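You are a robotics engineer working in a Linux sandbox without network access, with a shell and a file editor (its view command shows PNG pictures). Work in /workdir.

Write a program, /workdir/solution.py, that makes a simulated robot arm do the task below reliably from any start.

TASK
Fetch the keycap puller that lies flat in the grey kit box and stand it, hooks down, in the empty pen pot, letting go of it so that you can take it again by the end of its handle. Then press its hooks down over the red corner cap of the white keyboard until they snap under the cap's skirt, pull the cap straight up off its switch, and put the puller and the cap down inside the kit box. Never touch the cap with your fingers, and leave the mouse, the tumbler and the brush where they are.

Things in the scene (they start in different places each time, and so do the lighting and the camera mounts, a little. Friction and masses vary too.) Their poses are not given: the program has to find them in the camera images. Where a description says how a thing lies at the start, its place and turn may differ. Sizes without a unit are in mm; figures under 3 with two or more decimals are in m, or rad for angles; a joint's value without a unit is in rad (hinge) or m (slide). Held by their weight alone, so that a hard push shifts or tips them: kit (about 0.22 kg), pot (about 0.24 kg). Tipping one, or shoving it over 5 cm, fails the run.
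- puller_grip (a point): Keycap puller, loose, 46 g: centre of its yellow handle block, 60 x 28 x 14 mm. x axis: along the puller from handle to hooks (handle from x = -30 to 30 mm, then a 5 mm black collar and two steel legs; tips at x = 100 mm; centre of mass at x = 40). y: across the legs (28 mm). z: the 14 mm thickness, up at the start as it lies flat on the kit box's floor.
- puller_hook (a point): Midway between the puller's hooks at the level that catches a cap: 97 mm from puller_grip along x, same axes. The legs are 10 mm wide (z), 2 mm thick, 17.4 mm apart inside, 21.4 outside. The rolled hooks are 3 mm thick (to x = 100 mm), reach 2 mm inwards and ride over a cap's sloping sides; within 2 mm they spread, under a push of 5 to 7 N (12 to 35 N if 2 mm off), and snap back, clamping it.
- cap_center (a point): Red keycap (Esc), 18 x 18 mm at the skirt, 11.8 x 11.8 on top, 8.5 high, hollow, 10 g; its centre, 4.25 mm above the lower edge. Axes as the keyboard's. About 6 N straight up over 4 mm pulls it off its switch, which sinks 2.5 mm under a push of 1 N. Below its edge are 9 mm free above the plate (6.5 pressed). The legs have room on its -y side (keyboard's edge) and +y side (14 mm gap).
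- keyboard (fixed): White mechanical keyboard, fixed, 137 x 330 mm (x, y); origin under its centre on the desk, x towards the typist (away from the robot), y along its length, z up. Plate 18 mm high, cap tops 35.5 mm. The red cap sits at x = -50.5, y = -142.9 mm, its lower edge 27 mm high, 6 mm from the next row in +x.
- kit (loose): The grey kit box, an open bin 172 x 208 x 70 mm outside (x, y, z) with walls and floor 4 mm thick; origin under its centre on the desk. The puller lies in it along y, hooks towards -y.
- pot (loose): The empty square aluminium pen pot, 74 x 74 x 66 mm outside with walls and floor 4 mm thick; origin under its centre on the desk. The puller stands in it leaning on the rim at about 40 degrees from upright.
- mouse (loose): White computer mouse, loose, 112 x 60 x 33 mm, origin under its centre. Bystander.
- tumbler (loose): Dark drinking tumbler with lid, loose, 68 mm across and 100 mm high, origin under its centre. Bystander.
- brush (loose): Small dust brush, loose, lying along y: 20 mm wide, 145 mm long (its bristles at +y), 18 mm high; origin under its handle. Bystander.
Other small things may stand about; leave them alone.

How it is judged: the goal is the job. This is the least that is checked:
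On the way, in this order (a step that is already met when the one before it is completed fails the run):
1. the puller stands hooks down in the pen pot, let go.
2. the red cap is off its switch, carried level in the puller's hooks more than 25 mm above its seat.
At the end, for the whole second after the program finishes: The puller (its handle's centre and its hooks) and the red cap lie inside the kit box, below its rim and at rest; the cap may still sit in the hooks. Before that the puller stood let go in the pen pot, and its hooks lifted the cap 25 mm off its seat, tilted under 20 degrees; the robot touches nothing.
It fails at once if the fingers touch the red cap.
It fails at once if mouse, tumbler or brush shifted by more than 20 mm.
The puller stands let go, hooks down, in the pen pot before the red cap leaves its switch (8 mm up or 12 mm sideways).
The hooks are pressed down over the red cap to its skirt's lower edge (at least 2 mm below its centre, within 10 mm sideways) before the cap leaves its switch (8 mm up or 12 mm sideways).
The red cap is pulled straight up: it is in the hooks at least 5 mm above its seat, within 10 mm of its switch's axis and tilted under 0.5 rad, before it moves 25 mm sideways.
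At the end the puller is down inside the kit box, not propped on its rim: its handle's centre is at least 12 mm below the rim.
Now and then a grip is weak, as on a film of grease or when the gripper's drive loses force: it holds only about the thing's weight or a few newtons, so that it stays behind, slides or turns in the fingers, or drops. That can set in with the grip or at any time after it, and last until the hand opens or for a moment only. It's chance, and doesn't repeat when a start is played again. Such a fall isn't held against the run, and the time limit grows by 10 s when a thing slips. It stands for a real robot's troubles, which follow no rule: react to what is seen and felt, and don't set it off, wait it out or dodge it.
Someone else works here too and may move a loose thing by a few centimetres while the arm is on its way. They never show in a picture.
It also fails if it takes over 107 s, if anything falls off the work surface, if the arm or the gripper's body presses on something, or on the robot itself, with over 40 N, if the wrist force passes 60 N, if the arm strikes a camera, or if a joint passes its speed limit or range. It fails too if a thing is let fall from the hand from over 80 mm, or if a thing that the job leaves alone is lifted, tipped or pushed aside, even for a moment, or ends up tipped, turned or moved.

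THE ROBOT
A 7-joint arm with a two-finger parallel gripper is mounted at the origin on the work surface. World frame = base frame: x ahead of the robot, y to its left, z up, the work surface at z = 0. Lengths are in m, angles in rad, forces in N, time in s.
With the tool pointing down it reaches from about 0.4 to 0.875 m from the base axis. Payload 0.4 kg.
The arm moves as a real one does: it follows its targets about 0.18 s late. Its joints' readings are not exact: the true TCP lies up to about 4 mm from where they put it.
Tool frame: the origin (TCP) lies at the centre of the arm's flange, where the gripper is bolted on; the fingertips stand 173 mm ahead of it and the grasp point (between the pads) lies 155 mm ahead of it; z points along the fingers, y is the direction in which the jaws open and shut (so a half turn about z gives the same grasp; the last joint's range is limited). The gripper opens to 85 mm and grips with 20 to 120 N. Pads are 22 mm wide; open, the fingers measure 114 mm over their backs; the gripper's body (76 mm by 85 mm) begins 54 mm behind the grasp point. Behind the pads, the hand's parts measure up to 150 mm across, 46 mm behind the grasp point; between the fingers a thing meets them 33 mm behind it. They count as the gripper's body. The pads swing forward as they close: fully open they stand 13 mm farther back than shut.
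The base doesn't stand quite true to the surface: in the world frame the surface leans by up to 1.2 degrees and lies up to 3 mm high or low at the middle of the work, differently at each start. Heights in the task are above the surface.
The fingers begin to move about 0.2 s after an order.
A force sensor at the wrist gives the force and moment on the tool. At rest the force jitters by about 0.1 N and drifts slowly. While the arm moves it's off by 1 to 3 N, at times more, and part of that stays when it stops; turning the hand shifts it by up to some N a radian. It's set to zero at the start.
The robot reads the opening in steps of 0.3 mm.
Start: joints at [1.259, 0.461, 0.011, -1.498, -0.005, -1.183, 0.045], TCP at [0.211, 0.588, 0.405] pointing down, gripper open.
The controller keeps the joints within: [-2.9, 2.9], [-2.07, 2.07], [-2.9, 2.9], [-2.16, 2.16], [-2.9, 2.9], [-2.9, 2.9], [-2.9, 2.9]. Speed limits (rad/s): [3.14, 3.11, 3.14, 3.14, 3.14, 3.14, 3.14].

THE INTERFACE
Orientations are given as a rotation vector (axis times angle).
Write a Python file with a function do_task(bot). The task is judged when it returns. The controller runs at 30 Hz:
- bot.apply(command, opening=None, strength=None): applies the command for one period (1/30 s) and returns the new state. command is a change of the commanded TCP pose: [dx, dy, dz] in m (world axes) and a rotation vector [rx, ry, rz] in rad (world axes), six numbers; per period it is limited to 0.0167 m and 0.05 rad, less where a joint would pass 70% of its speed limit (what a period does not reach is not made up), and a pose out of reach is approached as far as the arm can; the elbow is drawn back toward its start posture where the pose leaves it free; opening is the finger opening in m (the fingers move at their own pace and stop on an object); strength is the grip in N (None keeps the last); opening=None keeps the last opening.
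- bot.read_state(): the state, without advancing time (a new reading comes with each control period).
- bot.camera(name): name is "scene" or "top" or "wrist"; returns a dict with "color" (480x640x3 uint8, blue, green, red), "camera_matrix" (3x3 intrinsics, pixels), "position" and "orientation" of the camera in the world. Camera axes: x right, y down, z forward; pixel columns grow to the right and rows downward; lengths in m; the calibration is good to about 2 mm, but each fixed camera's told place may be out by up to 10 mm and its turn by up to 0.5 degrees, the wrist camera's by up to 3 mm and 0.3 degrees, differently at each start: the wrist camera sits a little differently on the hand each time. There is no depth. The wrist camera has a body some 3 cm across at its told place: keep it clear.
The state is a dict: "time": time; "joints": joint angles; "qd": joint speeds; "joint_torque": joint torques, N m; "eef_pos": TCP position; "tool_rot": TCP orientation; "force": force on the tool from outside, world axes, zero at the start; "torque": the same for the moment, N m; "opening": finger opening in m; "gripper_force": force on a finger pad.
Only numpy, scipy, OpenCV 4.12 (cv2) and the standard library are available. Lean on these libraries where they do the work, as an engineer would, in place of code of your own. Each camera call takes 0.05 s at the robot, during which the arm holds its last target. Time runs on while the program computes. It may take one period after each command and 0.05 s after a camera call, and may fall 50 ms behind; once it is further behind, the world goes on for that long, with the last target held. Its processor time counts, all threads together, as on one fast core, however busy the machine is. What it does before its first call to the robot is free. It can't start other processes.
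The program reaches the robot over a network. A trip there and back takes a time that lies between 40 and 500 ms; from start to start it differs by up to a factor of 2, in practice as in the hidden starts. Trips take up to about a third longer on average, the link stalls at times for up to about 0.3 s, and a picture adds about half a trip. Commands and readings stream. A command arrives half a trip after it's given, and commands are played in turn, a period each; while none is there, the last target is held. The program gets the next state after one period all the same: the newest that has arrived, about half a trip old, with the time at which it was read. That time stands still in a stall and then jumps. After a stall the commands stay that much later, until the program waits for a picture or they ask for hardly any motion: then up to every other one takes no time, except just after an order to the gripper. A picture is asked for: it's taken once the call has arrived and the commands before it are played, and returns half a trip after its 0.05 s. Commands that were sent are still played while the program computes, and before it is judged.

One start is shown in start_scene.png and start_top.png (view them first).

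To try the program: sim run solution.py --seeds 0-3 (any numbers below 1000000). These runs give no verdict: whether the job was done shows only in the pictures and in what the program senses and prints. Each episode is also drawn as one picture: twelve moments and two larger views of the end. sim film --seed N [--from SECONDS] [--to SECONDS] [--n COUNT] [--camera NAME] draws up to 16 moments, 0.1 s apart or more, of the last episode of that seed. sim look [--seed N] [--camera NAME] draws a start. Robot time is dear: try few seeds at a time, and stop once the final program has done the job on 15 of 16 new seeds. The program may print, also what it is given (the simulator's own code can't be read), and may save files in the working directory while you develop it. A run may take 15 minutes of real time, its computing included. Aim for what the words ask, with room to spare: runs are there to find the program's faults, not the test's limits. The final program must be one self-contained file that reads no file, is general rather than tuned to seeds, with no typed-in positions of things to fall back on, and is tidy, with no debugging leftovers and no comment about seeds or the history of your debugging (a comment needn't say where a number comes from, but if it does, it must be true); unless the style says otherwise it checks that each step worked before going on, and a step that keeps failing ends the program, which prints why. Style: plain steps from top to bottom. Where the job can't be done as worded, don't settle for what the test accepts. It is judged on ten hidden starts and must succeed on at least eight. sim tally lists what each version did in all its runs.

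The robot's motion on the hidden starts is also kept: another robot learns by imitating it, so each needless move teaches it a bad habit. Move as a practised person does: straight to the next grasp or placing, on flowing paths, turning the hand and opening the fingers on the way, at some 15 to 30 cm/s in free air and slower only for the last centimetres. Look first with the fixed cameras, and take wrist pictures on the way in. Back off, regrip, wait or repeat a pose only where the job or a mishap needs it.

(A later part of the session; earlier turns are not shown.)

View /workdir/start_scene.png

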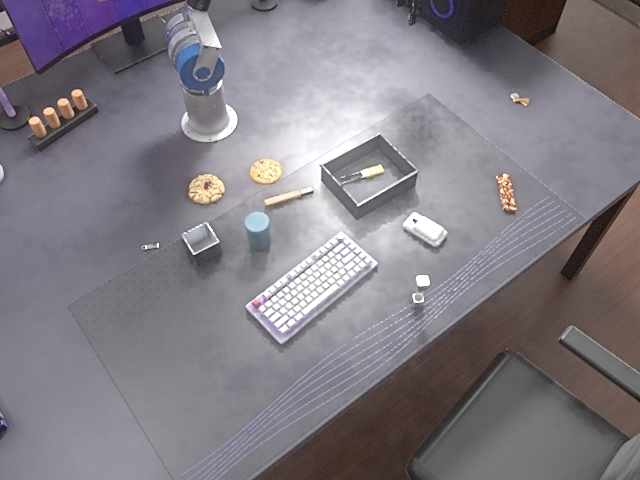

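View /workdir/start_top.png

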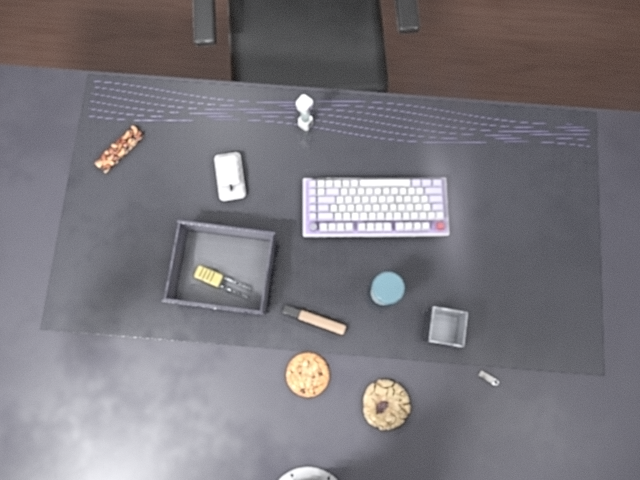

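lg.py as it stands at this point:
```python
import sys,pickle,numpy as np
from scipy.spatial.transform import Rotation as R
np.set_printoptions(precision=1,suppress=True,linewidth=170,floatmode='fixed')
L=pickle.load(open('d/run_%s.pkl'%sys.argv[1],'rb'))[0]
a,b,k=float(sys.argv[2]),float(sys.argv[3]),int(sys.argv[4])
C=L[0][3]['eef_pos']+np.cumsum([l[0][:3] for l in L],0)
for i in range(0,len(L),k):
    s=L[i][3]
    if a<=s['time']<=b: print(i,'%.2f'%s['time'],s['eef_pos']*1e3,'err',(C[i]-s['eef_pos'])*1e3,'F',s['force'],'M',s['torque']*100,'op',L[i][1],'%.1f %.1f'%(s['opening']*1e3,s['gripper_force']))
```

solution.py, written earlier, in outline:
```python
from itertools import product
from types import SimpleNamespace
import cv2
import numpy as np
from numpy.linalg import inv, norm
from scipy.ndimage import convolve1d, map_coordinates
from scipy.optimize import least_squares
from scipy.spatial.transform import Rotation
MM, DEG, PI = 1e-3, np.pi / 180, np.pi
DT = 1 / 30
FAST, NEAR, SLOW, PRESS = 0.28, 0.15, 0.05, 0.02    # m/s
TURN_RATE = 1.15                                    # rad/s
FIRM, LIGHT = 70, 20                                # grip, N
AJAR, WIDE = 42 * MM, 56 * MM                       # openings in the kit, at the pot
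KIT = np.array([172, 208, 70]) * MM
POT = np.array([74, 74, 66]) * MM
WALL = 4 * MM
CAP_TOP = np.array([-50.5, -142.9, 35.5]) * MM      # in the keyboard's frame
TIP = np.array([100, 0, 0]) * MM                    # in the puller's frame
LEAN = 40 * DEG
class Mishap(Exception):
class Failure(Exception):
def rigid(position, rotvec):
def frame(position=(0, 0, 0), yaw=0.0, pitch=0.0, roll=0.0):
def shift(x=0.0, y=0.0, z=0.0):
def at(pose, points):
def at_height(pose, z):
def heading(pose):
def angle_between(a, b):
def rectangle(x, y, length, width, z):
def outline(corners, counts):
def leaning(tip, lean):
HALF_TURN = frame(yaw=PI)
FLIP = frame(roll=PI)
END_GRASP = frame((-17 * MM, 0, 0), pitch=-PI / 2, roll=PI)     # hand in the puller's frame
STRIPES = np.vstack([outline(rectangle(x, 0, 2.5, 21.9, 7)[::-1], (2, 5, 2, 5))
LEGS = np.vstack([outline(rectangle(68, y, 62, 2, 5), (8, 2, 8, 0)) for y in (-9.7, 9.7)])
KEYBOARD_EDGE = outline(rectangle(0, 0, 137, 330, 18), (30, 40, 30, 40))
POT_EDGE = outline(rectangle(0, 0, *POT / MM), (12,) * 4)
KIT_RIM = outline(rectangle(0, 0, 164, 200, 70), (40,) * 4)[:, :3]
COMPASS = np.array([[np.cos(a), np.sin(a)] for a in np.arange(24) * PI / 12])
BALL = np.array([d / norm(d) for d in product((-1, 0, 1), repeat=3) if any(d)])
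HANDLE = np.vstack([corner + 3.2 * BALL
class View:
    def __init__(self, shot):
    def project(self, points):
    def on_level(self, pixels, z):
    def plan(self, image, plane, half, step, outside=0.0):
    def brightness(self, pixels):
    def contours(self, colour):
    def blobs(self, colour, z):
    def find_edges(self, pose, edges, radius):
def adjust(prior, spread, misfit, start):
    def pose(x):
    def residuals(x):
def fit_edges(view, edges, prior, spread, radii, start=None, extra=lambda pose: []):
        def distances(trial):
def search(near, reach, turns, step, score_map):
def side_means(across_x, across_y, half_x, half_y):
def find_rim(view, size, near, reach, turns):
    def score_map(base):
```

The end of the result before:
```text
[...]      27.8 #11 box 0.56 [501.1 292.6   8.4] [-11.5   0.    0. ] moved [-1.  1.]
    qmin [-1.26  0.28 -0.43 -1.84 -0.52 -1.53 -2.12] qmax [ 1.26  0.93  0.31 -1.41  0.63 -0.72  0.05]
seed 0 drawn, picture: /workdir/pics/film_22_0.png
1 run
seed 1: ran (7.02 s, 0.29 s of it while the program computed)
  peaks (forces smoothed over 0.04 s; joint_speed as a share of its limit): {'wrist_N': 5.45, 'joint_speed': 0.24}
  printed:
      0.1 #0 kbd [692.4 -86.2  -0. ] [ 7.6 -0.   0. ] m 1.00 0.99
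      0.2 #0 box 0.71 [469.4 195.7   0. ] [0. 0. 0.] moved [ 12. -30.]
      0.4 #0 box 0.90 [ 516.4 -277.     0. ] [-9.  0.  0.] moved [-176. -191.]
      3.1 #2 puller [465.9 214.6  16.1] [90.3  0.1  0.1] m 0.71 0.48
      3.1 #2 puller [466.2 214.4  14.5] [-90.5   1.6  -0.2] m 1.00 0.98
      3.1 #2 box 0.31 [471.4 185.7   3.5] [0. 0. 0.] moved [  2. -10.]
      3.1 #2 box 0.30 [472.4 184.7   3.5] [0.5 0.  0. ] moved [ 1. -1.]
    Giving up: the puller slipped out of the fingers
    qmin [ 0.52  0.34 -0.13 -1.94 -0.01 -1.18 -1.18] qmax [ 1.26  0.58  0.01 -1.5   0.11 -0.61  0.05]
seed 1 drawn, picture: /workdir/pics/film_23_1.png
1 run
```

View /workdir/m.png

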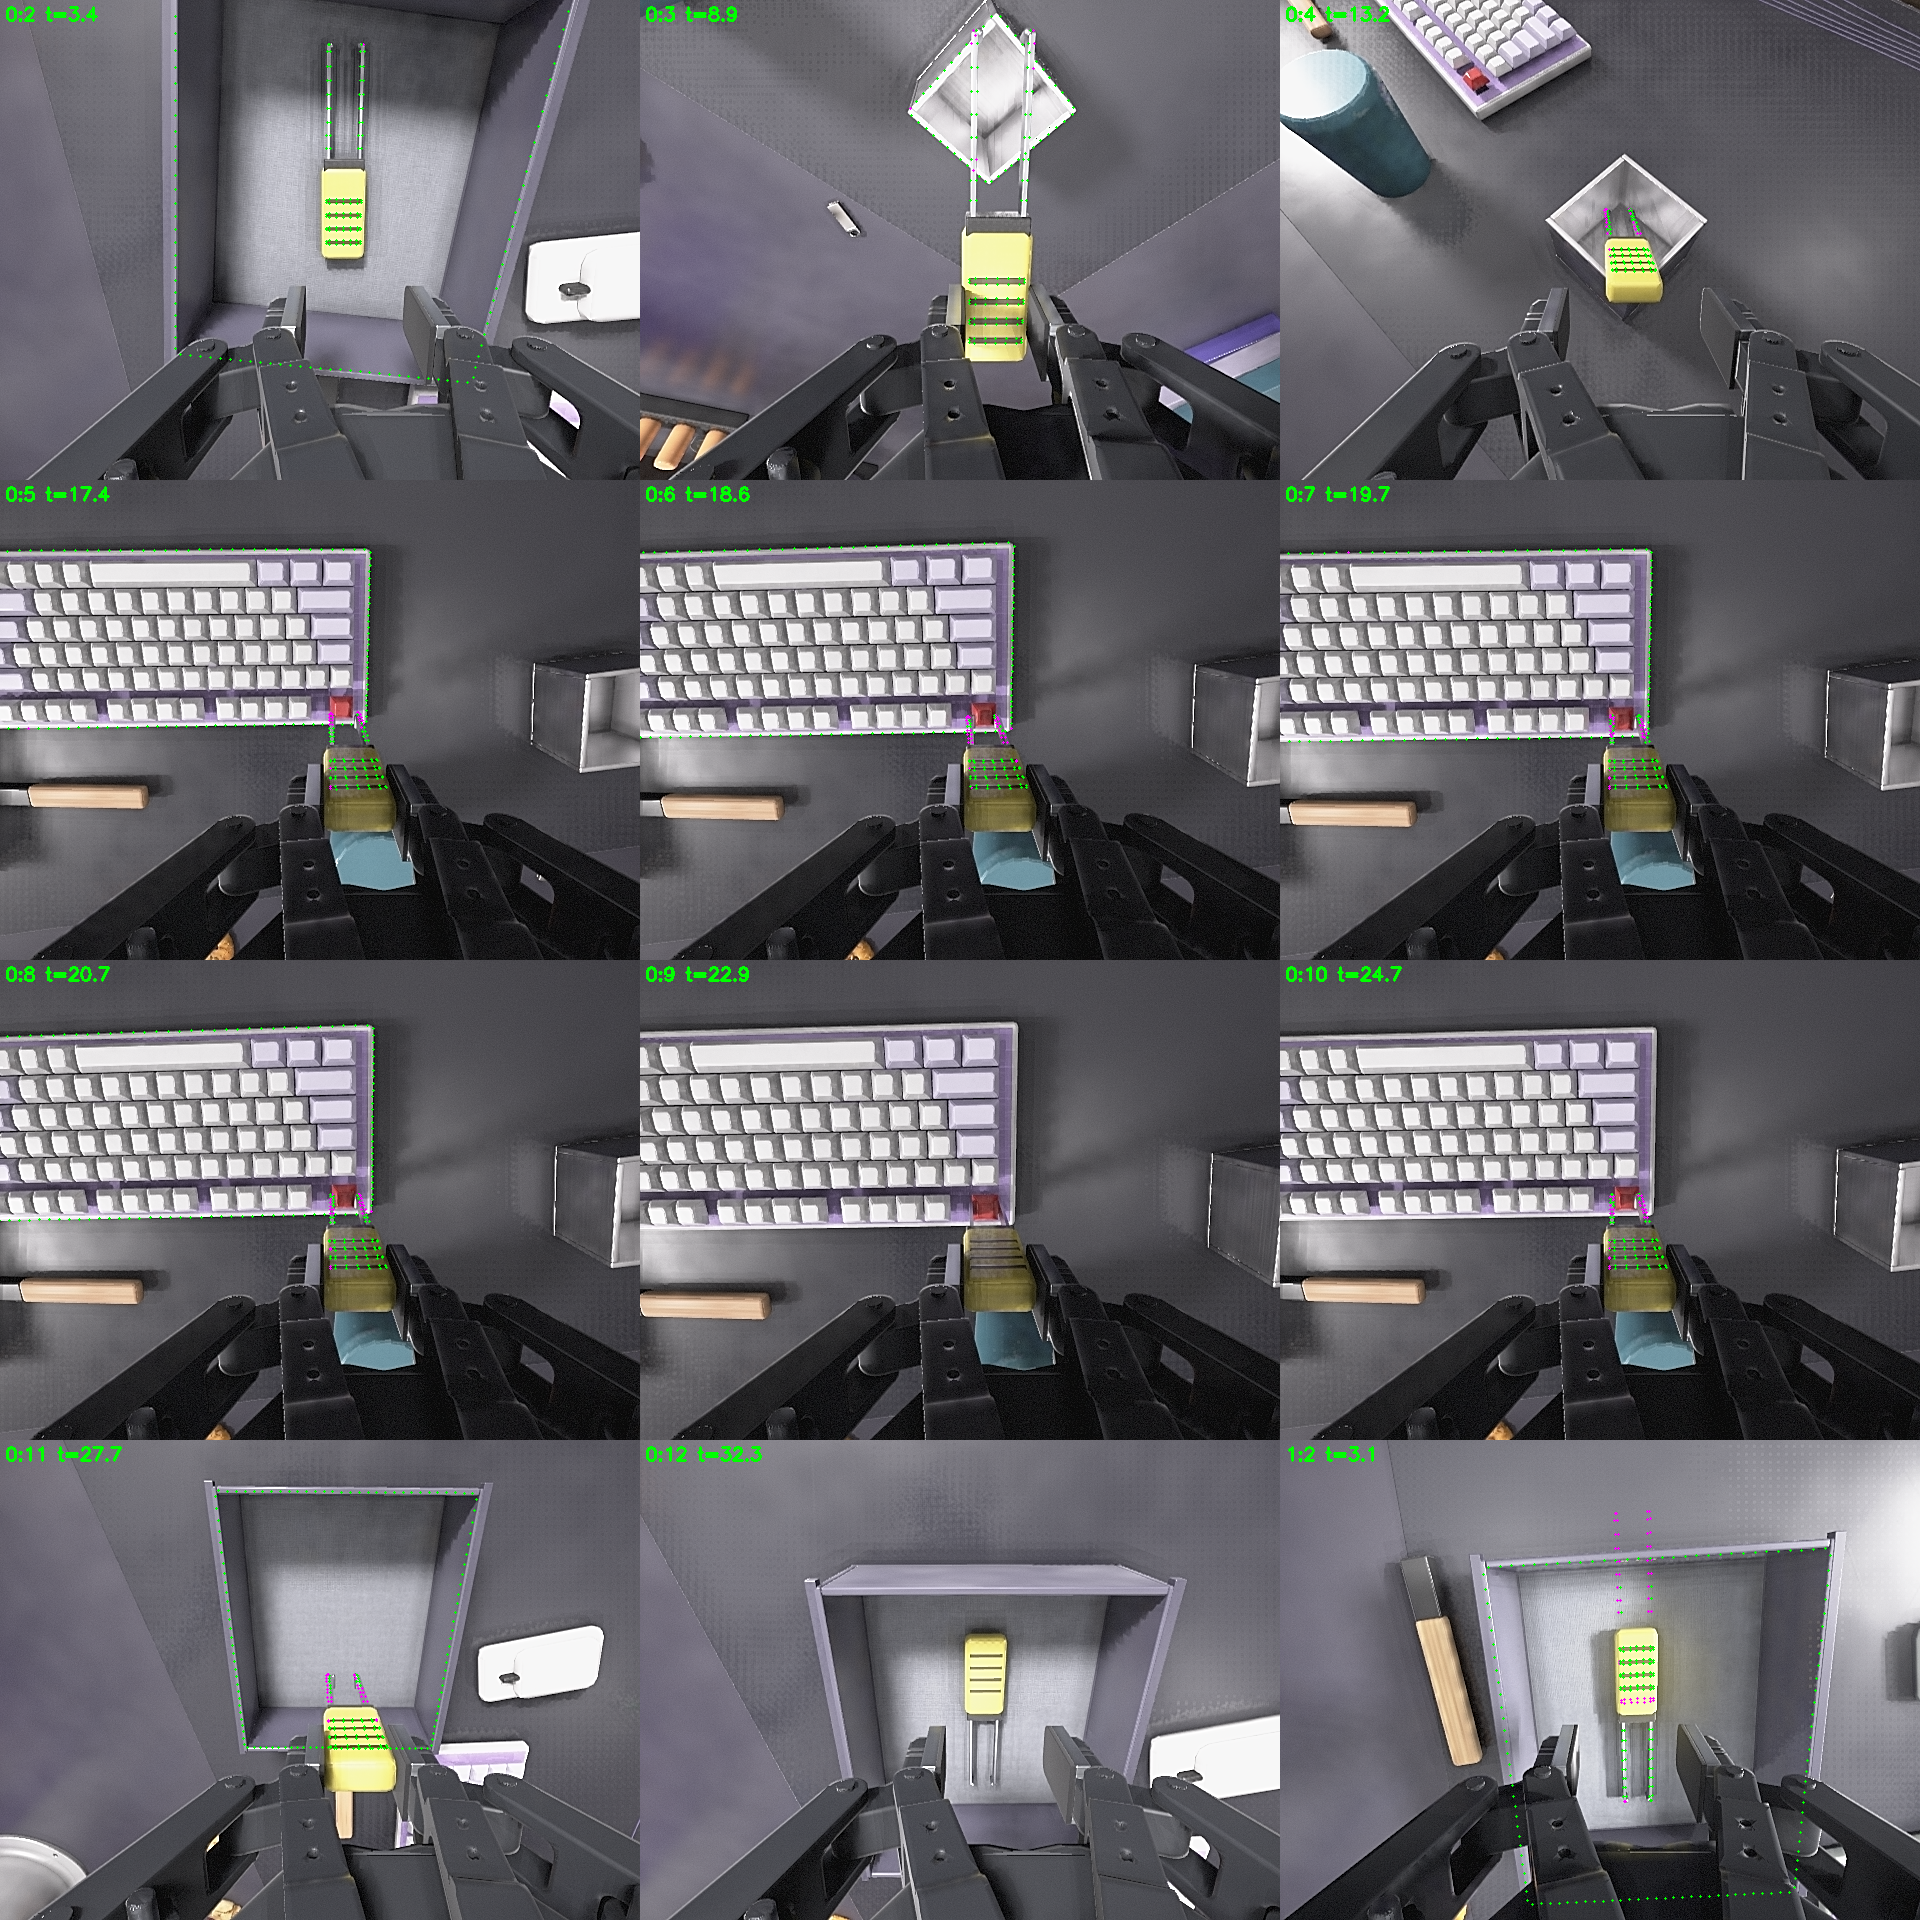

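```bash
cd /workdir; python3 lg.py 0 21 24.5 2; echo; python3 lg.py 0 28.6 31.5 4; echo; python3 lg.py 1 4.6 6.2 2; python3 - <<'E'
import pickle,cv2,numpy as np
P=pickle.load(open('d/run_0.pkl','rb'))[1]
c=lambda i:cv2.resize((255*(P[i][2]['color'][205:355,305:410]/255)**.7).astype('uint8'),None,fx=6,fy=6,interpolation=cv2.INTER_CUBIC)
cv2.imwrite('m.png',np.vstack([np.hstack([c(i) for i in r]) for r in((5,6,8),(9,10,11))]))
E
```

View /workdir/m.png

```text
532 21.02 [ 513.0 -182.6  317.1] err [ 3.9  0.2 -3.5] F [ 3.7 -4.6 -0.3] M [-18.4 -11.6  -5.6] op None 26.8 71.8
534 21.07 [ 513.0 -182.6  317.2] err [ 5.0  0.3 -4.6] F [ 4.1 -4.7 -0.5] M [-17.9 -11.6  -5.6] op None 26.8 71.8
536 21.15 [ 513.3 -182.7  317.6] err [ 5.4  0.4 -6.2] F [ 4.0 -4.5 -0.3] M [-18.1 -11.7  -6.8] op None 26.8 71.8
538 21.22 [ 513.9 -182.8  317.7] err [ 5.0  0.6 -7.6] F [ 4.3 -5.0  0.2] M [-17.6 -12.3  -6.8] op None 26.8 71.8
540 21.29 [ 515.0 -183.0  317.0] err [ 4.0  0.9 -8.2] F [ 3.8 -3.9 -0.3] M [-17.1 -11.8  -5.0] op None 26.8 71.8
542 21.34 [ 515.8 -183.4  316.1] err [ 3.2  1.2 -8.6] F [ 3.9 -4.8 -0.0] M [-17.3 -11.9  -5.7] op None 26.8 71.8
544 21.42 [ 516.9 -183.8  314.4] err [ 2.0  1.7 -8.3] F [ 4.0 -4.1  0.1] M [-17.4 -13.1  -5.8] op None 26.8 71.8
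546 21.48 [ 517.6 -184.1  312.8] err [ 1.3  1.9 -8.0] F [ 3.6 -4.6 -0.4] M [-14.8 -14.1  -6.2] op None 26.8 71.8
548 21.56 [ 518.0 -183.8  311.1] err [ 0.9  1.7 -7.7] F [ 3.5 -4.1 -0.7] M [-10.5 -15.2  -5.4] op None 26.8 71.8
550 21.62 [ 518.3 -183.4  310.1] err [ 0.6  1.3 -8.0] F [ 3.7 -4.0 -0.4] M [-11.5 -11.4  -5.3] op None 26.8 71.9
552 21.69 [ 518.9 -183.1  309.0] err [ 0.0  1.0 -8.3] F [ 3.4 -4.5  0.1] M [-17.2  -8.1  -5.1] op None 26.8 71.9
554 21.76 [ 519.4 -182.9  308.2] err [-0.5  0.9 -8.7] F [ 3.8 -4.1  0.4] M [-20.0  -6.8  -5.7] op None 26.8 71.9
556 21.82 [ 519.8 -182.8  307.4] err [-0.9  0.8 -9.3] F [ 4.3 -4.4  0.5] M [-20.8  -6.8  -5.2] op None 26.8 71.9
558 21.88 [ 520.3 -182.8  306.6] err [-1.3  0.8 -9.8] F [ 3.6 -5.0  1.2] M [-20.6  -3.8  -6.1] op None 26.8 72.0
560 21.96 [ 520.4 -182.7  305.1] err [-1.5  0.7 -9.6] F [ 4.1 -4.2  2.3] M [-21.6 -11.6  -5.8] op None 26.8 72.0
562 22.02 [ 520.2 -182.6  303.6] err [-1.3  0.6 -9.2] F [ 3.8 -4.5  1.3] M [-21.1 -19.0  -6.0] op None 26.8 72.0
564 22.08 [ 519.8 -182.4  302.0] err [-0.9  0.5 -8.4] F [ 4.5 -5.3  0.4] M [-21.9 -18.5  -5.6] op None 26.8 71.9
566 22.15 [ 519.4 -182.1  300.0] err [-0.5  0.2 -6.8] F [ 3.8 -4.6 -1.0] M [-19.6 -13.5  -5.9] op None 26.8 71.8
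568 22.23 [ 519.2 -181.9  298.1] err [-0.3 -0.0 -5.1] F [ 3.9 -4.7 -0.3] M [-19.0 -14.0  -5.2] op None 26.8 71.8
570 22.29 [ 519.1 -181.9  296.8] err [-0.2 -0.1 -3.8] F [ 3.7 -4.5 -0.4] M [-20.2 -13.4  -4.9] op None 26.8 71.8
572 22.34 [ 519.3 -182.0  296.3] err [-0.4  0.0 -3.3] F [ 3.8 -4.5  9.5] M [-12.6   0.9  -4.9] op None 26.8 72.9
574 22.43 [ 519.4 -182.0  296.2] err [-0.5  0.1 -3.2] F [ 2.8 -4.2 11.9] M [-2.9 25.6 -4.8] op None 26.8 73.2
576 22.48 [ 519.4 -182.0  296.2] err [-0.6  0.1 -3.2] F [ 2.2 -4.3 12.1] M [ 0.5 37.2 -5.1] op None 26.8 73.3
578 22.56 [ 519.5 -182.1  296.2] err [-0.6  0.1 -3.2] F [ 2.1 -4.2 12.2] M [ 3.0 44.6 -4.5] op None 26.8 73.3
580 22.95 [ 519.5 -182.1  296.2] err [-0.6  0.1 -3.2] F [ 1.8 -4.0 12.3] M [ 4.5 51.1 -4.6] op None 26.8 73.3
582 23.02 [ 519.5 -182.1  296.2] err [-0.6  0.1 -3.1] F [ 1.9 -4.0 12.4] M [ 4.6 51.9 -4.6] op None 26.8 73.3
584 23.08 [ 519.5 -182.1  296.2] err [-0.6  0.1 -2.6] F [ 1.8 -4.0 12.2] M [ 4.9 51.9 -5.0] op None 26.8 73.3
586 23.15 [ 519.5 -182.1  296.2] err [-0.6  0.1 -1.6] F [ 1.9 -4.0 12.2] M [ 5.3 51.5 -4.6] op None 26.8 73.3
588 23.23 [ 519.5 -182.1  296.2] err [-0.6  0.1 -0.1] F [ 1.8 -3.9 12.3] M [ 5.0 51.6 -4.4] op None 26.8 73.3
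590 23.29 [ 519.5 -182.1  296.2] err [-0.6  0.1  1.8] F [ 1.9 -4.0 12.3] M [ 4.3 51.5 -4.6] op None 26.8 73.3
592 23.35 [ 519.5 -182.1  296.2] err [-0.6  0.0  3.8] F [ 1.9 -4.0 12.3] M [ 4.7 51.7 -4.6] op None 26.8 73.3
594 23.43 [ 519.5 -182.1  296.2] err [-0.6 -0.0  5.8] F [ 2.0 -4.1 12.3] M [ 5.5 52.3 -4.5] op None 26.8 73.3
596 23.48 [ 519.5 -182.1  296.2] err [-0.6 -0.0  7.8] F [ 2.1 -4.4 12.1] M [ 3.3 46.7 -4.8] op None 26.8 73.3
598 23.55 [ 519.3 -182.0  296.2] err [-0.4 -0.1  9.8] F [ 3.4 -4.4 11.4] M [-7.6 13.2 -5.6] op None 26.8 73.3
600 23.61 [ 519.2 -181.9  296.3] err [-0.2 -0.2 11.8] F [ 4.5 -4.9 10.3] M [-18.7 -20.1  -5.7] op None 26.8 73.3
602 23.69 [ 519.0 -181.8  296.4] err [-0.1 -0.3 13.6] F [ 4.6 -5.6  4.8] M [-31.3 -52.9  -6.1] op None 26.8 72.6
604 23.76 [ 518.5 -181.7  296.5] err [ 0.5 -0.5 15.5] F [ 4.4 -5.1  1.0] M [-39.9 -28.0  -5.8] op None 26.8 72.0
606 23.81 [ 517.9 -181.5  297.0] err [ 1.1 -0.8 16.7] F [ 4.5 -5.4 -1.1] M [-44.4 -14.5  -5.6] op None 26.8 71.8
608 23.88 [ 517.7 -181.4  299.6] err [ 1.3 -0.9 15.4] F [ 3.7 -5.7 -1.2] M [-46.7  -7.1  -5.2] op None 26.8 71.8
610 23.95 [ 518.1 -181.5  303.0] err [ 0.9 -0.8 12.7] F [ 4.8 -6.1 -1.4] M [-46.6  -5.6  -5.1] op None 26.8 71.8
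612 24.02 [ 518.2 -181.2  306.0] err [ 0.8 -1.1 10.0] F [ 2.8 -4.7 -4.0] M [-40.5  -0.2  -4.8] op None 26.8 71.3
614 24.06 [ 518.4 -181.2  307.9] err [ 0.6 -1.1  8.1] F [ 2.9 -6.0 -3.9] M [-65.0   0.4  -4.6] op None 26.8 71.5
616 24.06 [ 518.4 -181.2  307.9] err [ 0.6 -1.1  8.1] F [ 2.9 -6.0 -3.9] M [-65.0   0.4  -4.6] op None 26.8 71.5
618 24.06 [ 518.4 -181.2  307.9] err [ 0.6 -1.1  8.1] F [ 2.9 -6.0 -3.9] M [-65.0   0.4  -4.6] op None 26.8 71.5

724 28.69 [516.2 368.6 304.7] err [  5.7  26.3 -65.9] F [-0.5 -0.1 -3.3] M [40.3 -8.2 -0.8] op None 26.8 71.8
728 28.82 [516.5 373.0 294.5] err [  5.5  22.4 -63.0] F [-1.6 -1.2 -3.7] M [41.0 -6.4 -1.9] op None 26.8 71.8
732 28.97 [519.5 377.0 289.5] err [  2.5  18.3 -62.0] F [ 0.5  0.3 -0.4] M [32.6 -7.6  0.6] op None 26.8 71.8
736 29.10 [521.4 386.7 266.3] err [  0.5   7.9 -40.7] F [ 0.9  0.3 -2.4] M [45.7 -9.9  0.0] op None 26.8 71.8
740 29.23 [521.7 393.2 245.2] err [ -0.2  -0.2 -21.9] F [-1.0 -2.9 -4.9] M [ 51.3 -11.2  -0.9] op None 26.8 71.8
744 29.36 [521.9 394.8 235.5] err [ -0.9  -4.3 -15.4] F [-1.7 -1.8 -2.9] M [47.6 -7.2 -1.9] op None 26.8 71.8
748 29.48 [523.0 395.5 231.4] err [ -2.7  -8.4 -15.7] F [-0.9 -0.4 -3.2] M [45.2 -9.4 -0.4] op None 26.8 71.8
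752 29.63 [524.2 395.6 227.8] err [ -4.8 -12.9 -17.3] F [-0.3  0.8  7.6] M [-178.0   12.2   13.8] op None 26.8 73.5
756 29.76 [523.1 395.6 225.0] err [ -4.7 -18.3 -20.6] F [1.5 1.2 8.0] M [-168.7  -18.3   36.5] op None 26.8 74.3
760 29.89 [522.2 394.2 222.0] err [ -5.2 -23.0 -24.6] F [2.3 1.2 7.7] M [-165.8   -9.1   29.0] op None 26.8 75.2
764 30.03 [521.5 391.5 217.9] err [ -5.4 -25.4 -26.0] F [-0.2 -2.2 10.2] M [-147.6    0.1   21.7] op None 26.8 75.8
768 30.15 [520.7 388.4 213.5] err [ -5.0 -23.9 -23.5] F [-0.6  1.7 10.1] M [-116.9   -4.0   19.6] op None 26.8 76.0
772 30.15 [520.7 388.4 213.5] err [ -5.0 -23.9 -23.6] F [-0.6  1.7 10.1] M [-116.9   -4.0   19.6] op None 26.8 76.0
776 30.43 [518.7 377.6 200.7] err [ -3.0 -13.1 -10.8] F [0.5 2.5 7.3] M [-71.4   3.8   8.4] op None 26.8 75.4
780 30.56 [517.7 371.8 194.9] err [-2.0 -7.3 -4.9] F [-0.1  1.7  8.3] M [-72.5   7.7   6.1] op None 26.8 75.0
784 30.70 [516.7 369.1 191.5] err [-1.0 -4.7  0.0] F [-0.5  1.0  6.0] M [-74.8   0.9  10.8] op None 26.8 74.5
788 30.83 [517.4 367.7 190.7] err [-1.6 -3.3 10.8] F [0.2 3.3 9.0] M [-71.4  16.5  -0.3] op None 26.8 74.8
792 30.97 [517.2 365.1 189.5] err [-1.5 -0.7 30.4] F [-1.0 -0.2 -0.6] M [10.5 -0.3 -0.3] op None 41.8 0.0
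796 31.10 [516.7 364.2 189.2] err [-1.0  0.2 50.7] F [-0.8 -0.2 -0.6] M [10.8 -0.8  0.1] op None 42.0 0.0
800 31.23 [516.1 364.3 190.2] err [-0.4  0.1 69.8] F [ 0.1  0.3 -1.1] M [12.2 -1.5  0.2] op None 42.0 0.0
804 31.36 [514.9 363.8 197.3] err [ 0.8  0.7 81.1] F [-1.1  0.2 -1.6] M [12.5 -1.5  0.0] op None 42.0 0.0
808 31.48 [514.5 363.5 212.1] err [ 1.2  0.9 76.4] F [-2.4 -0.4  0.4] M [10.9  0.3 -0.3] op None 42.0 0.0

110 4.60 [466.9 213.6 184.3] err [-0.1  0.0 -1.2] F [1.1 0.6 0.0] M [-2.2 -0.3 -0.3] op None 42.0 0.0
112 4.67 [466.9 213.7 184.0] err [-0.1  0.0 -0.9] F [ 0.8  0.5 -0.2] M [-1.9 -0.4 -0.2] op None 42.0 0.0
114 4.73 [466.9 213.7 183.9] err [-0.1  0.0 -0.9] F [0.8 0.8 0.0] M [-1.9 -0.5 -0.9] op None 41.5 0.0
116 4.81 [466.9 213.7 183.8] err [-0.1 -0.0 -0.8] F [1.0 0.9 0.1] M [-0.6 -3.4 -0.5] op None 31.1 0.1
118 4.88 [466.9 213.7 183.8] err [-0.1 -0.0 -0.8] F [-0.5  1.0  5.3] M [-11.1  27.9  -5.6] op None 25.9 69.7
120 4.94 [466.9 213.7 183.8] err [-0.1 -0.0 -0.8] F [-0.5  0.8  5.3] M [-14.1  28.3  -5.3] op None 25.9 69.6
122 5.01 [467.0 213.7 183.8] err [-0.2 -0.0 -0.4] F [2.7 1.6 0.7] M [  3.9 -13.3  -8.8] op None 25.9 69.4
124 5.06 [467.0 213.7 183.8] err [-0.2 -0.0  2.1] F [0.9 0.7 1.9] M [-6.2 -1.7 -0.4] op None 25.9 70.5
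126 5.14 [466.8 213.7 183.6] err [-0.0 -0.0  9.0] F [1.2 0.7 0.5] M [-1.6 -4.7 -1.0] op None 27.8 5.9
128 5.20 [466.8 213.7 183.6] err [ 0.0 -0.0 21.0] F [1.0 1.0 0.4] M [-0.6 -3.7 -0.9] op None 27.8 3.4
130 5.27 [466.8 213.7 183.6] err [ 0.0 -0.1 37.1] F [1.2 1.4 0.1] M [ 3.8 -3.4 -0.8] op None 27.8 3.1
132 5.33 [466.1 213.3 183.8] err [ 0.7 -0.9 54.6] F [ 0.4  0.5 -0.7] M [-1.0 -3.1 -0.8] op None 27.8 3.1
134 5.40 [465.1 212.9 187.2] err [ 1.7 -4.5 67.7] F [ 0.5  0.1 -2.4] M [-1.0 -3.3 -0.1] op None 27.8 2.7
136 5.47 [464.1 212.4 197.6] err [  2.9 -12.1  71.7] F [ 0.5  0.5 -1.0] M [-2.3  1.0 -0.8] op None 25.9 0.0
138 5.54 [464.4 211.9 211.7] err [  2.9 -23.7  69.9] F [2.2 0.7 0.7] M [-0.4 -0.9 -0.8] op None 15.3 0.0
140 5.60 [464.9 210.8 225.9] err [  2.6 -37.0  66.7] F [ 1.2  2.6 -1.2] M [ 0.7 -1.4 -0.4] op None 6.0 0.0
```

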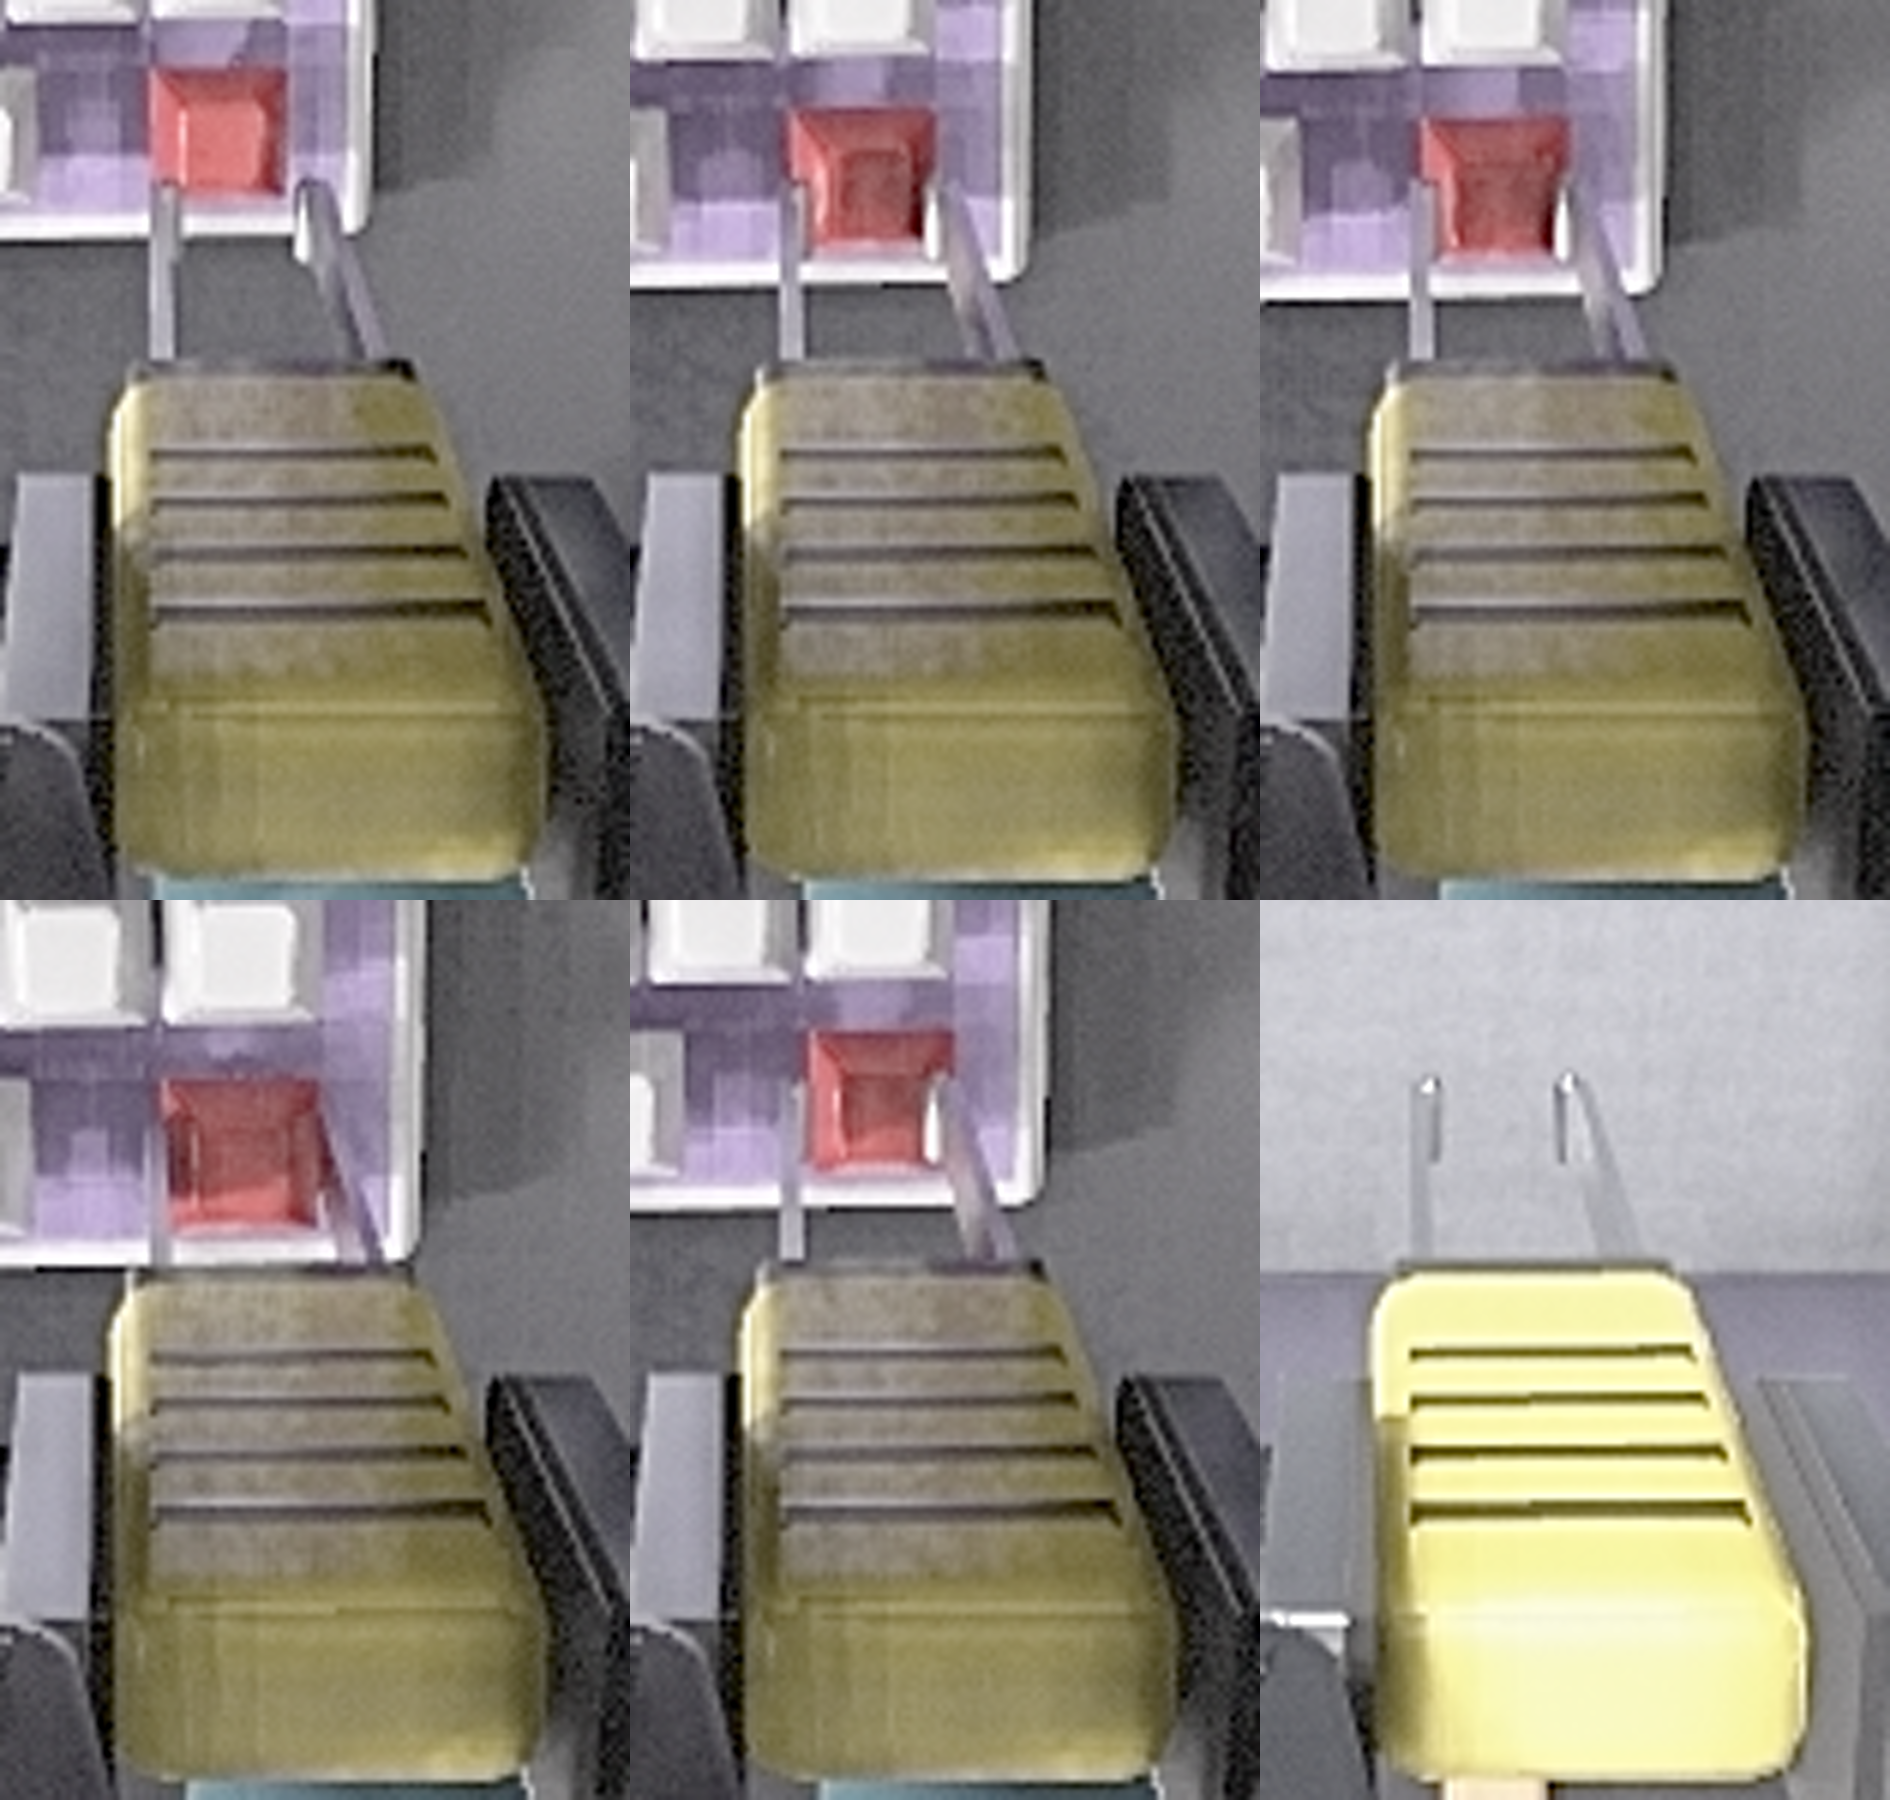

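```bash
cd /workdir; cat > tp.py <<'E'
import sys,pickle
from solution import *
np.set_printoptions(precision=1,suppress=True,linewidth=190,floatmode='fixed')
L,P,F=pickle.load(open('d/run_%s.pkl'%sys.argv[1],'rb'))
a,b,k=float(sys.argv[2]),float(sys.argv[3]),int(sys.argv[4])
j,K=[(f[0],f[3]) for f in F if len(f[1])==len(KEYBOARD_EDGE) and P[f[0]][3]['time']<b][-1]
M=inv(rigid(P[1][2]['position'],P[1][2]['orientation']))@rigid(P[1][3]['eef_pos'],P[1][3]['tool_rot'])
T=[f[3] for f in F if f[0]==j and len(f[1])!=len(KEYBOARD_EDGE)][-1]
tip=at(inv(View(P[j][2]).pose@M)@T,TIP)
C=rigid(P[1][3]['eef_pos'],P[1][3]['tool_rot']);q0=None
for i,(c,o,st,s) in enumerate(L):
    C[:3,3]+=c[:3];C[:3,:3]=rigid((0,0,0),c[3:])[:3,:3]@C[:3,:3]
    if a<=s['time']<=b and i%k==0:
        q0=s['joints'] if q0 is None else q0
        f=lambda T:(at(inv(K)@T,tip)-CAP_TOP)*1e3
        print('%.2f'%s['time'],'cmd',f(C),'is',f(rigid(s['eef_pos'],s['tool_rot'])),'F',s['force']@K[:3,:3],'M',s['torque'][:3]@K[:3,:2]*100,'g%.0f'%s['gripper_force'],*(['dq',(s['joints']-q0)*1e3] if len(sys.argv)>5 else []))
E
python3 tp.py 0 17 25 3 q
```

```text
17.07 cmd [-3.0 -0.1 26.4] is [-3.1  0.1 33.0] F [ 4.7 -5.1 -0.9] M [-13.0 -14.8] g72 dq [0.0 0.0 0.0 0.0 0.0 0.0 0.0]
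17.51 cmd [-2.9 -0.1 26.0] is [-2.2 -0.1 27.8] F [ 4.5 -4.3 -0.6] M [-15.4 -15.0] g72 dq [ 4.5  6.9 -6.3 -4.2  3.9 14.0  3.7]
17.60 cmd [-2.7 -0.1 23.1] is [-2.2 -0.1 27.7] F [ 4.4 -4.3 -0.7] M [-15.1 -14.6] g72 dq [ 4.8  7.0 -6.4 -4.3  4.1 14.1  3.7]
17.71 cmd [-2.3 -0.3 16.6] is [-2.3  0.0 27.4] F [ 4.0 -4.3 -0.5] M [-13.9 -15.4] g72 dq [ 4.9  7.5 -6.6 -4.3  4.3 14.1  3.7]
17.81 cmd [-1.8 -0.5 10.1] is [-2.4  0.2 26.8] F [ 4.3 -4.3 -0.2] M [-14.4 -14.7] g72 dq [ 4.9  8.6 -6.8 -4.3  5.1 14.5  3.7]
17.91 cmd [-1.6 -0.5  6.9] is [-2.4  1.2 25.0] F [ 4.5 -3.4 -0.4] M [-14.4 -15.1] g72 dq [ 4.9 11.8 -6.8 -4.3  8.4 16.1  1.5]
18.01 cmd [-1.6 -0.6  6.4] is [-2.8  1.7 20.4] F [ 3.8 -3.2 -0.6] M [-11.5 -16.5] g72 dq [ 1.4 19.8 -6.7 -4.3 15.8 19.6 -4.8]
18.11 cmd [-1.6 -0.6  6.4] is [-4.2 -0.3 13.7] F [ 3.9 -4.3 -0.7] M [-17.5 -16.1] g72 dq [ -8.0  31.7  -6.4  -4.3  24.5  24.0 -12.3]
18.21 cmd [-1.6 -0.6  6.4] is [-4.8 -1.1  8.3] F [ 3.8 -4.9 -1.4] M [-17.6 -14.3] g72 dq [-16.5  41.5  -3.5  -3.6  31.3  27.2 -18.0]
18.31 cmd [-1.6 -0.6  6.4] is [-3.5 -1.0  6.6] F [ 4.7 -4.4 -0.3] M [-17.0 -17.2] g72 dq [-20.8  45.7  -0.9  -1.4  34.6  28.9 -20.9]
18.73 cmd [-1.4 -0.7  6.4] is [-1.3 -0.4  7.1] F [ 4.4 -4.1 -0.3] M [-16.4 -15.8] g72 dq [-22.4  46.2   1.1   1.3  36.6  29.7 -22.8]
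18.83 cmd [-0.7 -1.5  6.2] is [-1.2 -0.4  7.1] F [ 4.4 -4.0 -0.3] M [-16.6 -15.5] g72 dq [-22.5  46.2   1.2   1.4  36.6  29.7 -22.8]
18.94 cmd [ 0.1 -2.3  6.0] is [-1.1 -0.5  7.1] F [ 4.6 -4.1 -0.3] M [-17.1 -15.2] g72 dq [-22.5  46.2   1.2   1.4  36.6  29.9 -22.8]
19.03 cmd [ 0.4 -2.6  5.9] is [-0.1 -0.6  7.1] F [ 4.2 -4.1 -0.3] M [-16.0 -15.9] g72 dq [-22.5  46.2   1.2   1.4  36.6  32.4 -22.8]
19.14 cmd [ 0.4 -2.6  5.9] is [ 2.2 -1.7  6.6] F [ 4.5 -4.9  0.2] M [-19.4 -18.4] g72 dq [-21.3  46.2   1.2  -0.4  32.8  41.3 -19.7]
19.23 cmd [ 0.4 -2.6  5.9] is [ 1.4 -1.2  4.3] F [ 3.6 -3.7 -0.4] M [-13.9 -15.1] g72 dq [-14.9  45.3  -0.1  -8.7  26.0  52.2 -15.0]
19.34 cmd [ 0.4 -2.6  5.9] is [ 0.7 -1.4  4.3] F [ 4.2 -4.3 -1.3] M [-14.1 -13.3] g72 dq [ -6.7  40.5  -4.5 -17.3  19.7  62.1 -10.7]
19.77 cmd [ 0.4 -2.4  5.8] is [ 1.0 -2.4  6.6] F [ 4.7 -3.9 -0.1] M [-13.8 -15.1] g72 dq [ -0.2  33.8 -10.0 -22.2  15.7  68.3  -8.1]
19.87 cmd [ 0.1 -1.5  5.3] is [ 1.0 -2.5  6.6] F [ 4.6 -4.1 -0.2] M [-13.7 -14.2] g72 dq [ -0.1  33.6 -10.1 -22.3  15.7  68.4  -8.0]
19.98 cmd [-0.2 -0.5  4.8] is [ 1.0 -2.5  6.6] F [ 4.6 -4.0 -0.3] M [-13.2 -14.9] g72 dq [ -0.0  33.5 -10.2 -22.3  15.7  68.4  -8.0]
20.07 cmd [-0.3 -0.1  4.5] is [ 1.0 -2.5  6.6] F [ 4.7 -4.0 -0.3] M [-15.8 -14.5] g72 dq [ -0.0  33.5 -10.2 -22.3  15.7  68.4  -8.6]
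20.17 cmd [-0.3 -0.0  4.5] is [ 1.0 -0.9  6.4] F [ 4.8 -3.9 -0.2] M [-10.4 -15.4] g72 dq [ -1.7  33.5 -10.2 -22.3  23.4  68.4 -14.1]
20.27 cmd [-0.3 -0.0  4.5] is [-0.1 -1.4  6.0] F [ 4.6 -4.9 -0.2] M [-17.4 -13.5] g72 dq [ -9.2  33.5 -10.1 -22.3  34.0  66.5 -21.4]
20.38 cmd [-0.3 -0.0  4.5] is [-0.9 -1.5  5.7] F [ 4.7 -4.4 -0.3] M [-16.8 -14.3] g72 dq [-17.4  33.5  -7.5 -22.3  42.3  64.7 -27.3]
20.78 cmd [-0.3 -0.0  4.5] is [-0.3  0.1  5.7] F [ 4.3 -4.4 -0.1] M [-16.4 -15.0] g72 dq [-22.5  33.5  -3.1 -21.3  47.9  63.2 -31.1]
20.88 cmd [-0.2 -0.0  4.1] is [0.1 0.0 6.0] F [ 4.7 -4.2 -0.2] M [-16.1 -14.6] g72 dq [-22.6  33.5  -3.0 -20.6  48.0  63.2 -31.2]
20.98 cmd [-0.1 -0.0  3.1] is [0.4 0.0 6.1] F [ 4.5 -4.3 -0.2] M [-16.8 -14.3] g72 dq [-22.7  33.5  -2.9 -20.3  48.0  63.2 -31.2]
21.07 cmd [-0.0 -0.0  1.6] is [0.4 0.0 6.2] F [ 4.7 -4.1 -0.4] M [-16.0 -14.2] g72 dq [-22.7  33.5  -2.9 -19.9  48.0  62.7 -31.2]
21.19 cmd [-0.0 -0.0 -0.3] is [0.8 0.1 6.7] F [ 4.6 -4.1  0.2] M [-16.6 -13.5] g72 dq [-22.7  34.0  -2.8 -17.7  48.0  60.3 -31.2]
21.29 cmd [-0.0  0.0 -2.2] is [ 1.0 -0.1  6.0] F [ 4.3 -3.4 -0.3] M [-15.2 -14.2] g72 dq [-22.7  38.3  -2.4 -13.4  46.8  55.8 -28.8]
21.39 cmd [-0.0  0.0 -4.2] is [ 0.7 -1.0  4.0] F [ 4.2 -3.7 -0.4] M [-16.0 -15.8] g72 dq [-22.7  45.2  -1.9  -8.7  42.7  51.4 -25.9]
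21.48 cmd [-0.0  0.0 -6.2] is [ 0.4 -1.6  1.8] F [ 4.3 -4.1 -0.4] M [-12.6 -16.1] g72 dq [-22.7  50.9  -1.6  -6.3  40.4  50.0 -24.1]
21.58 cmd [-0.0  0.0 -8.2] is [-0.2 -1.2 -0.3] F [ 4.1 -3.4 -0.5] M [ -7.3 -15.8] g72 dq [-21.7  55.1  -1.3  -5.9  39.3  50.0 -23.2]
21.69 cmd [  0.0   0.0 -10.2] is [ 0.4 -0.8 -2.0] F [ 4.0 -3.9  0.1] M [-15.9 -10.6] g72 dq [-20.3  58.0  -1.2  -5.9  38.5  53.1 -22.9]
21.79 cmd [ -0.0   0.0 -12.2] is [ 1.7 -0.6 -3.3] F [ 4.2 -3.5  0.4] M [-19.5  -8.6] g72 dq [-19.4  60.4  -1.2  -5.9  38.4  57.4 -22.9]
21.88 cmd [ -0.0   0.0 -14.2] is [ 2.7 -0.6 -4.4] F [ 4.3 -4.4  1.2] M [-19.8  -6.9] g72 dq [-18.9  62.5  -1.2  -5.9  38.3  61.2 -22.9]
21.99 cmd [ -0.0   0.0 -16.1] is [ 3.0 -0.6 -6.7] F [ 4.4 -4.3  2.8] M [-19.8 -17.7] g72 dq [-18.6  65.4  -1.2  -7.7  38.3  66.6 -22.9]
22.08 cmd [  0.0   0.0 -17.4] is [ 2.1 -0.5 -9.1] F [ 5.3 -4.6  0.5] M [-18.9 -21.5] g72 dq [-18.5  67.9  -1.2 -10.6  38.4  70.7 -22.9]
22.18 cmd [  0.0   0.0 -17.9] is [  0.8  -0.1 -11.7] F [ 4.5 -4.1 -0.6] M [-17.9 -15.8] g72 dq [-18.4  70.8  -0.8 -13.6  38.4  74.2 -22.9]
22.29 cmd [  0.0   0.0 -18.0] is [  0.5  -0.1 -14.2] F [ 4.3 -4.0 -0.3] M [-18.0 -16.2] g72 dq [-18.4  73.9  -0.5 -15.7  38.4  79.0 -22.9]
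22.39 cmd [  0.0   0.0 -18.0] is [  1.0  -0.2 -14.8] F [ 3.3 -3.6 11.5] M [-7.6 16.7] g73 dq [-18.4  74.9  -0.6 -15.8  38.3  81.0 -23.2]
22.48 cmd [  0.0   0.0 -18.0] is [  1.4  -0.3 -14.8] F [ 2.7 -3.8 12.2] M [-4.9 36.8] g73 dq [-18.4  74.9  -0.6 -15.9  38.3  82.0 -23.3]
22.58 cmd [  0.0   0.0 -18.0] is [  1.6  -0.3 -14.8] F [ 2.5 -3.6 12.3] M [-3.6 45.5] g73 dq [-18.4  74.9  -0.6 -15.9  38.3  82.4 -23.3]
23.02 cmd [  0.0   0.0 -17.9] is [  1.7  -0.4 -14.8] F [ 2.4 -3.5 12.4] M [-2.8 51.9] g73 dq [-18.4  74.9  -0.6 -15.9  38.3  82.7 -23.4]
23.12 cmd [  0.0   0.0 -17.0] is [  1.6  -0.4 -14.8] F [ 2.3 -3.6 12.5] M [-2.7 51.4] g73 dq [-18.4  74.9  -0.6 -15.9  38.3  82.7 -23.4]
23.23 cmd [ -0.0   0.0 -14.9] is [  1.7  -0.4 -14.8] F [ 2.2 -3.5 12.3] M [-2.5 51.7] g73 dq [-18.4  74.9  -0.6 -15.9  38.3  82.7 -23.4]
23.32 cmd [ -0.0   0.0 -12.0] is [  1.7  -0.4 -14.8] F [ 2.2 -3.6 12.4] M [-3.0 50.9] g73 dq [-18.4  74.9  -0.6 -15.9  38.3  82.7 -23.4]
23.43 cmd [ 0.0  0.0 -9.0] is [  1.7  -0.4 -14.8] F [ 2.5 -3.6 12.4] M [-2.1 52.5] g73 dq [-18.4  74.9  -0.6 -15.9  38.3  82.7 -23.4]
23.52 cmd [-0.0  0.0 -6.0] is [  1.2  -0.3 -14.8] F [ 3.3 -3.4 11.4] M [-7.0 24.6] g73 dq [-18.4  74.9  -0.6 -15.8  38.3  81.5 -23.4]
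23.61 cmd [ 0.0  0.0 -3.0] is [  0.4  -0.1 -14.8] F [ 5.1 -4.1 10.4] M [-15.6 -22.6] g73 dq [-18.4  74.9  -0.6 -15.8  38.3  79.3 -23.4]
23.72 cmd [ 0.0  0.0 -0.0] is [ -0.9   0.2 -14.6] F [ 5.4 -4.5  4.3] M [-26.5 -50.6] g72 dq [-18.4  75.0  -0.5 -15.2  38.3  75.1 -23.4]
23.81 cmd [0.0 0.0 2.7] is [ -3.8   0.7 -13.9] F [ 5.3 -4.7 -1.0] M [-41.8 -20.8] g72 dq [-18.5  73.8  -0.5 -15.3  38.3  67.3 -23.4]
23.93 cmd [-0.0  0.0  4.4] is [-3.4  0.9 -9.3] F [ 5.0 -5.6 -1.0] M [-44.4 -13.8] g72 dq [-18.4  67.3  -0.5 -12.3  38.3  59.1 -23.4]
24.02 cmd [-0.0  0.0  5.0] is [-2.6  1.2 -5.0] F [ 3.5 -4.3 -3.9] M [-40.0  -6.1] g71 dq [-18.0  61.3  -0.5  -9.5  38.3  52.7 -23.4]
24.06 cmd [-0.0  0.0  5.0] is [-1.9  1.2 -3.1] F [ 3.8 -5.6 -3.8] M [-64.3  -9.0] g72 dq [-17.8  58.7  -0.6  -8.0  38.3  50.3 -23.4]
24.06 cmd [-0.0  0.0  5.0] is [-1.9  1.2 -3.1] F [ 3.8 -5.6 -3.8] M [-64.3  -9.0] g72 dq [-17.8  58.7  -0.6  -8.0  38.3  50.3 -23.4]
24.73 cmd [-0.0  0.0  5.4] is [0.8 1.3 5.7] F [ 4.1 -4.2 -0.3] M [-15.3 -15.4] g72 dq [-17.4  47.8  -0.6  -0.1  37.9  37.5 -22.0]
24.82 cmd [-0.0  0.1 10.6] is [0.7 0.9 5.7] F [ 4.2 -4.1 -0.5] M [-15.7 -15.2] g72 dq [-17.4  47.8  -1.3  -0.1  37.9  37.4 -21.9]
24.93 cmd [-0.1  0.3 26.5] is [0.6 0.5 5.8] F [ 4.3 -3.9 -0.4] M [-16.2 -15.3] g72 dq [-17.4  47.8  -1.9  -0.1  37.5  37.4 -21.9]
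```

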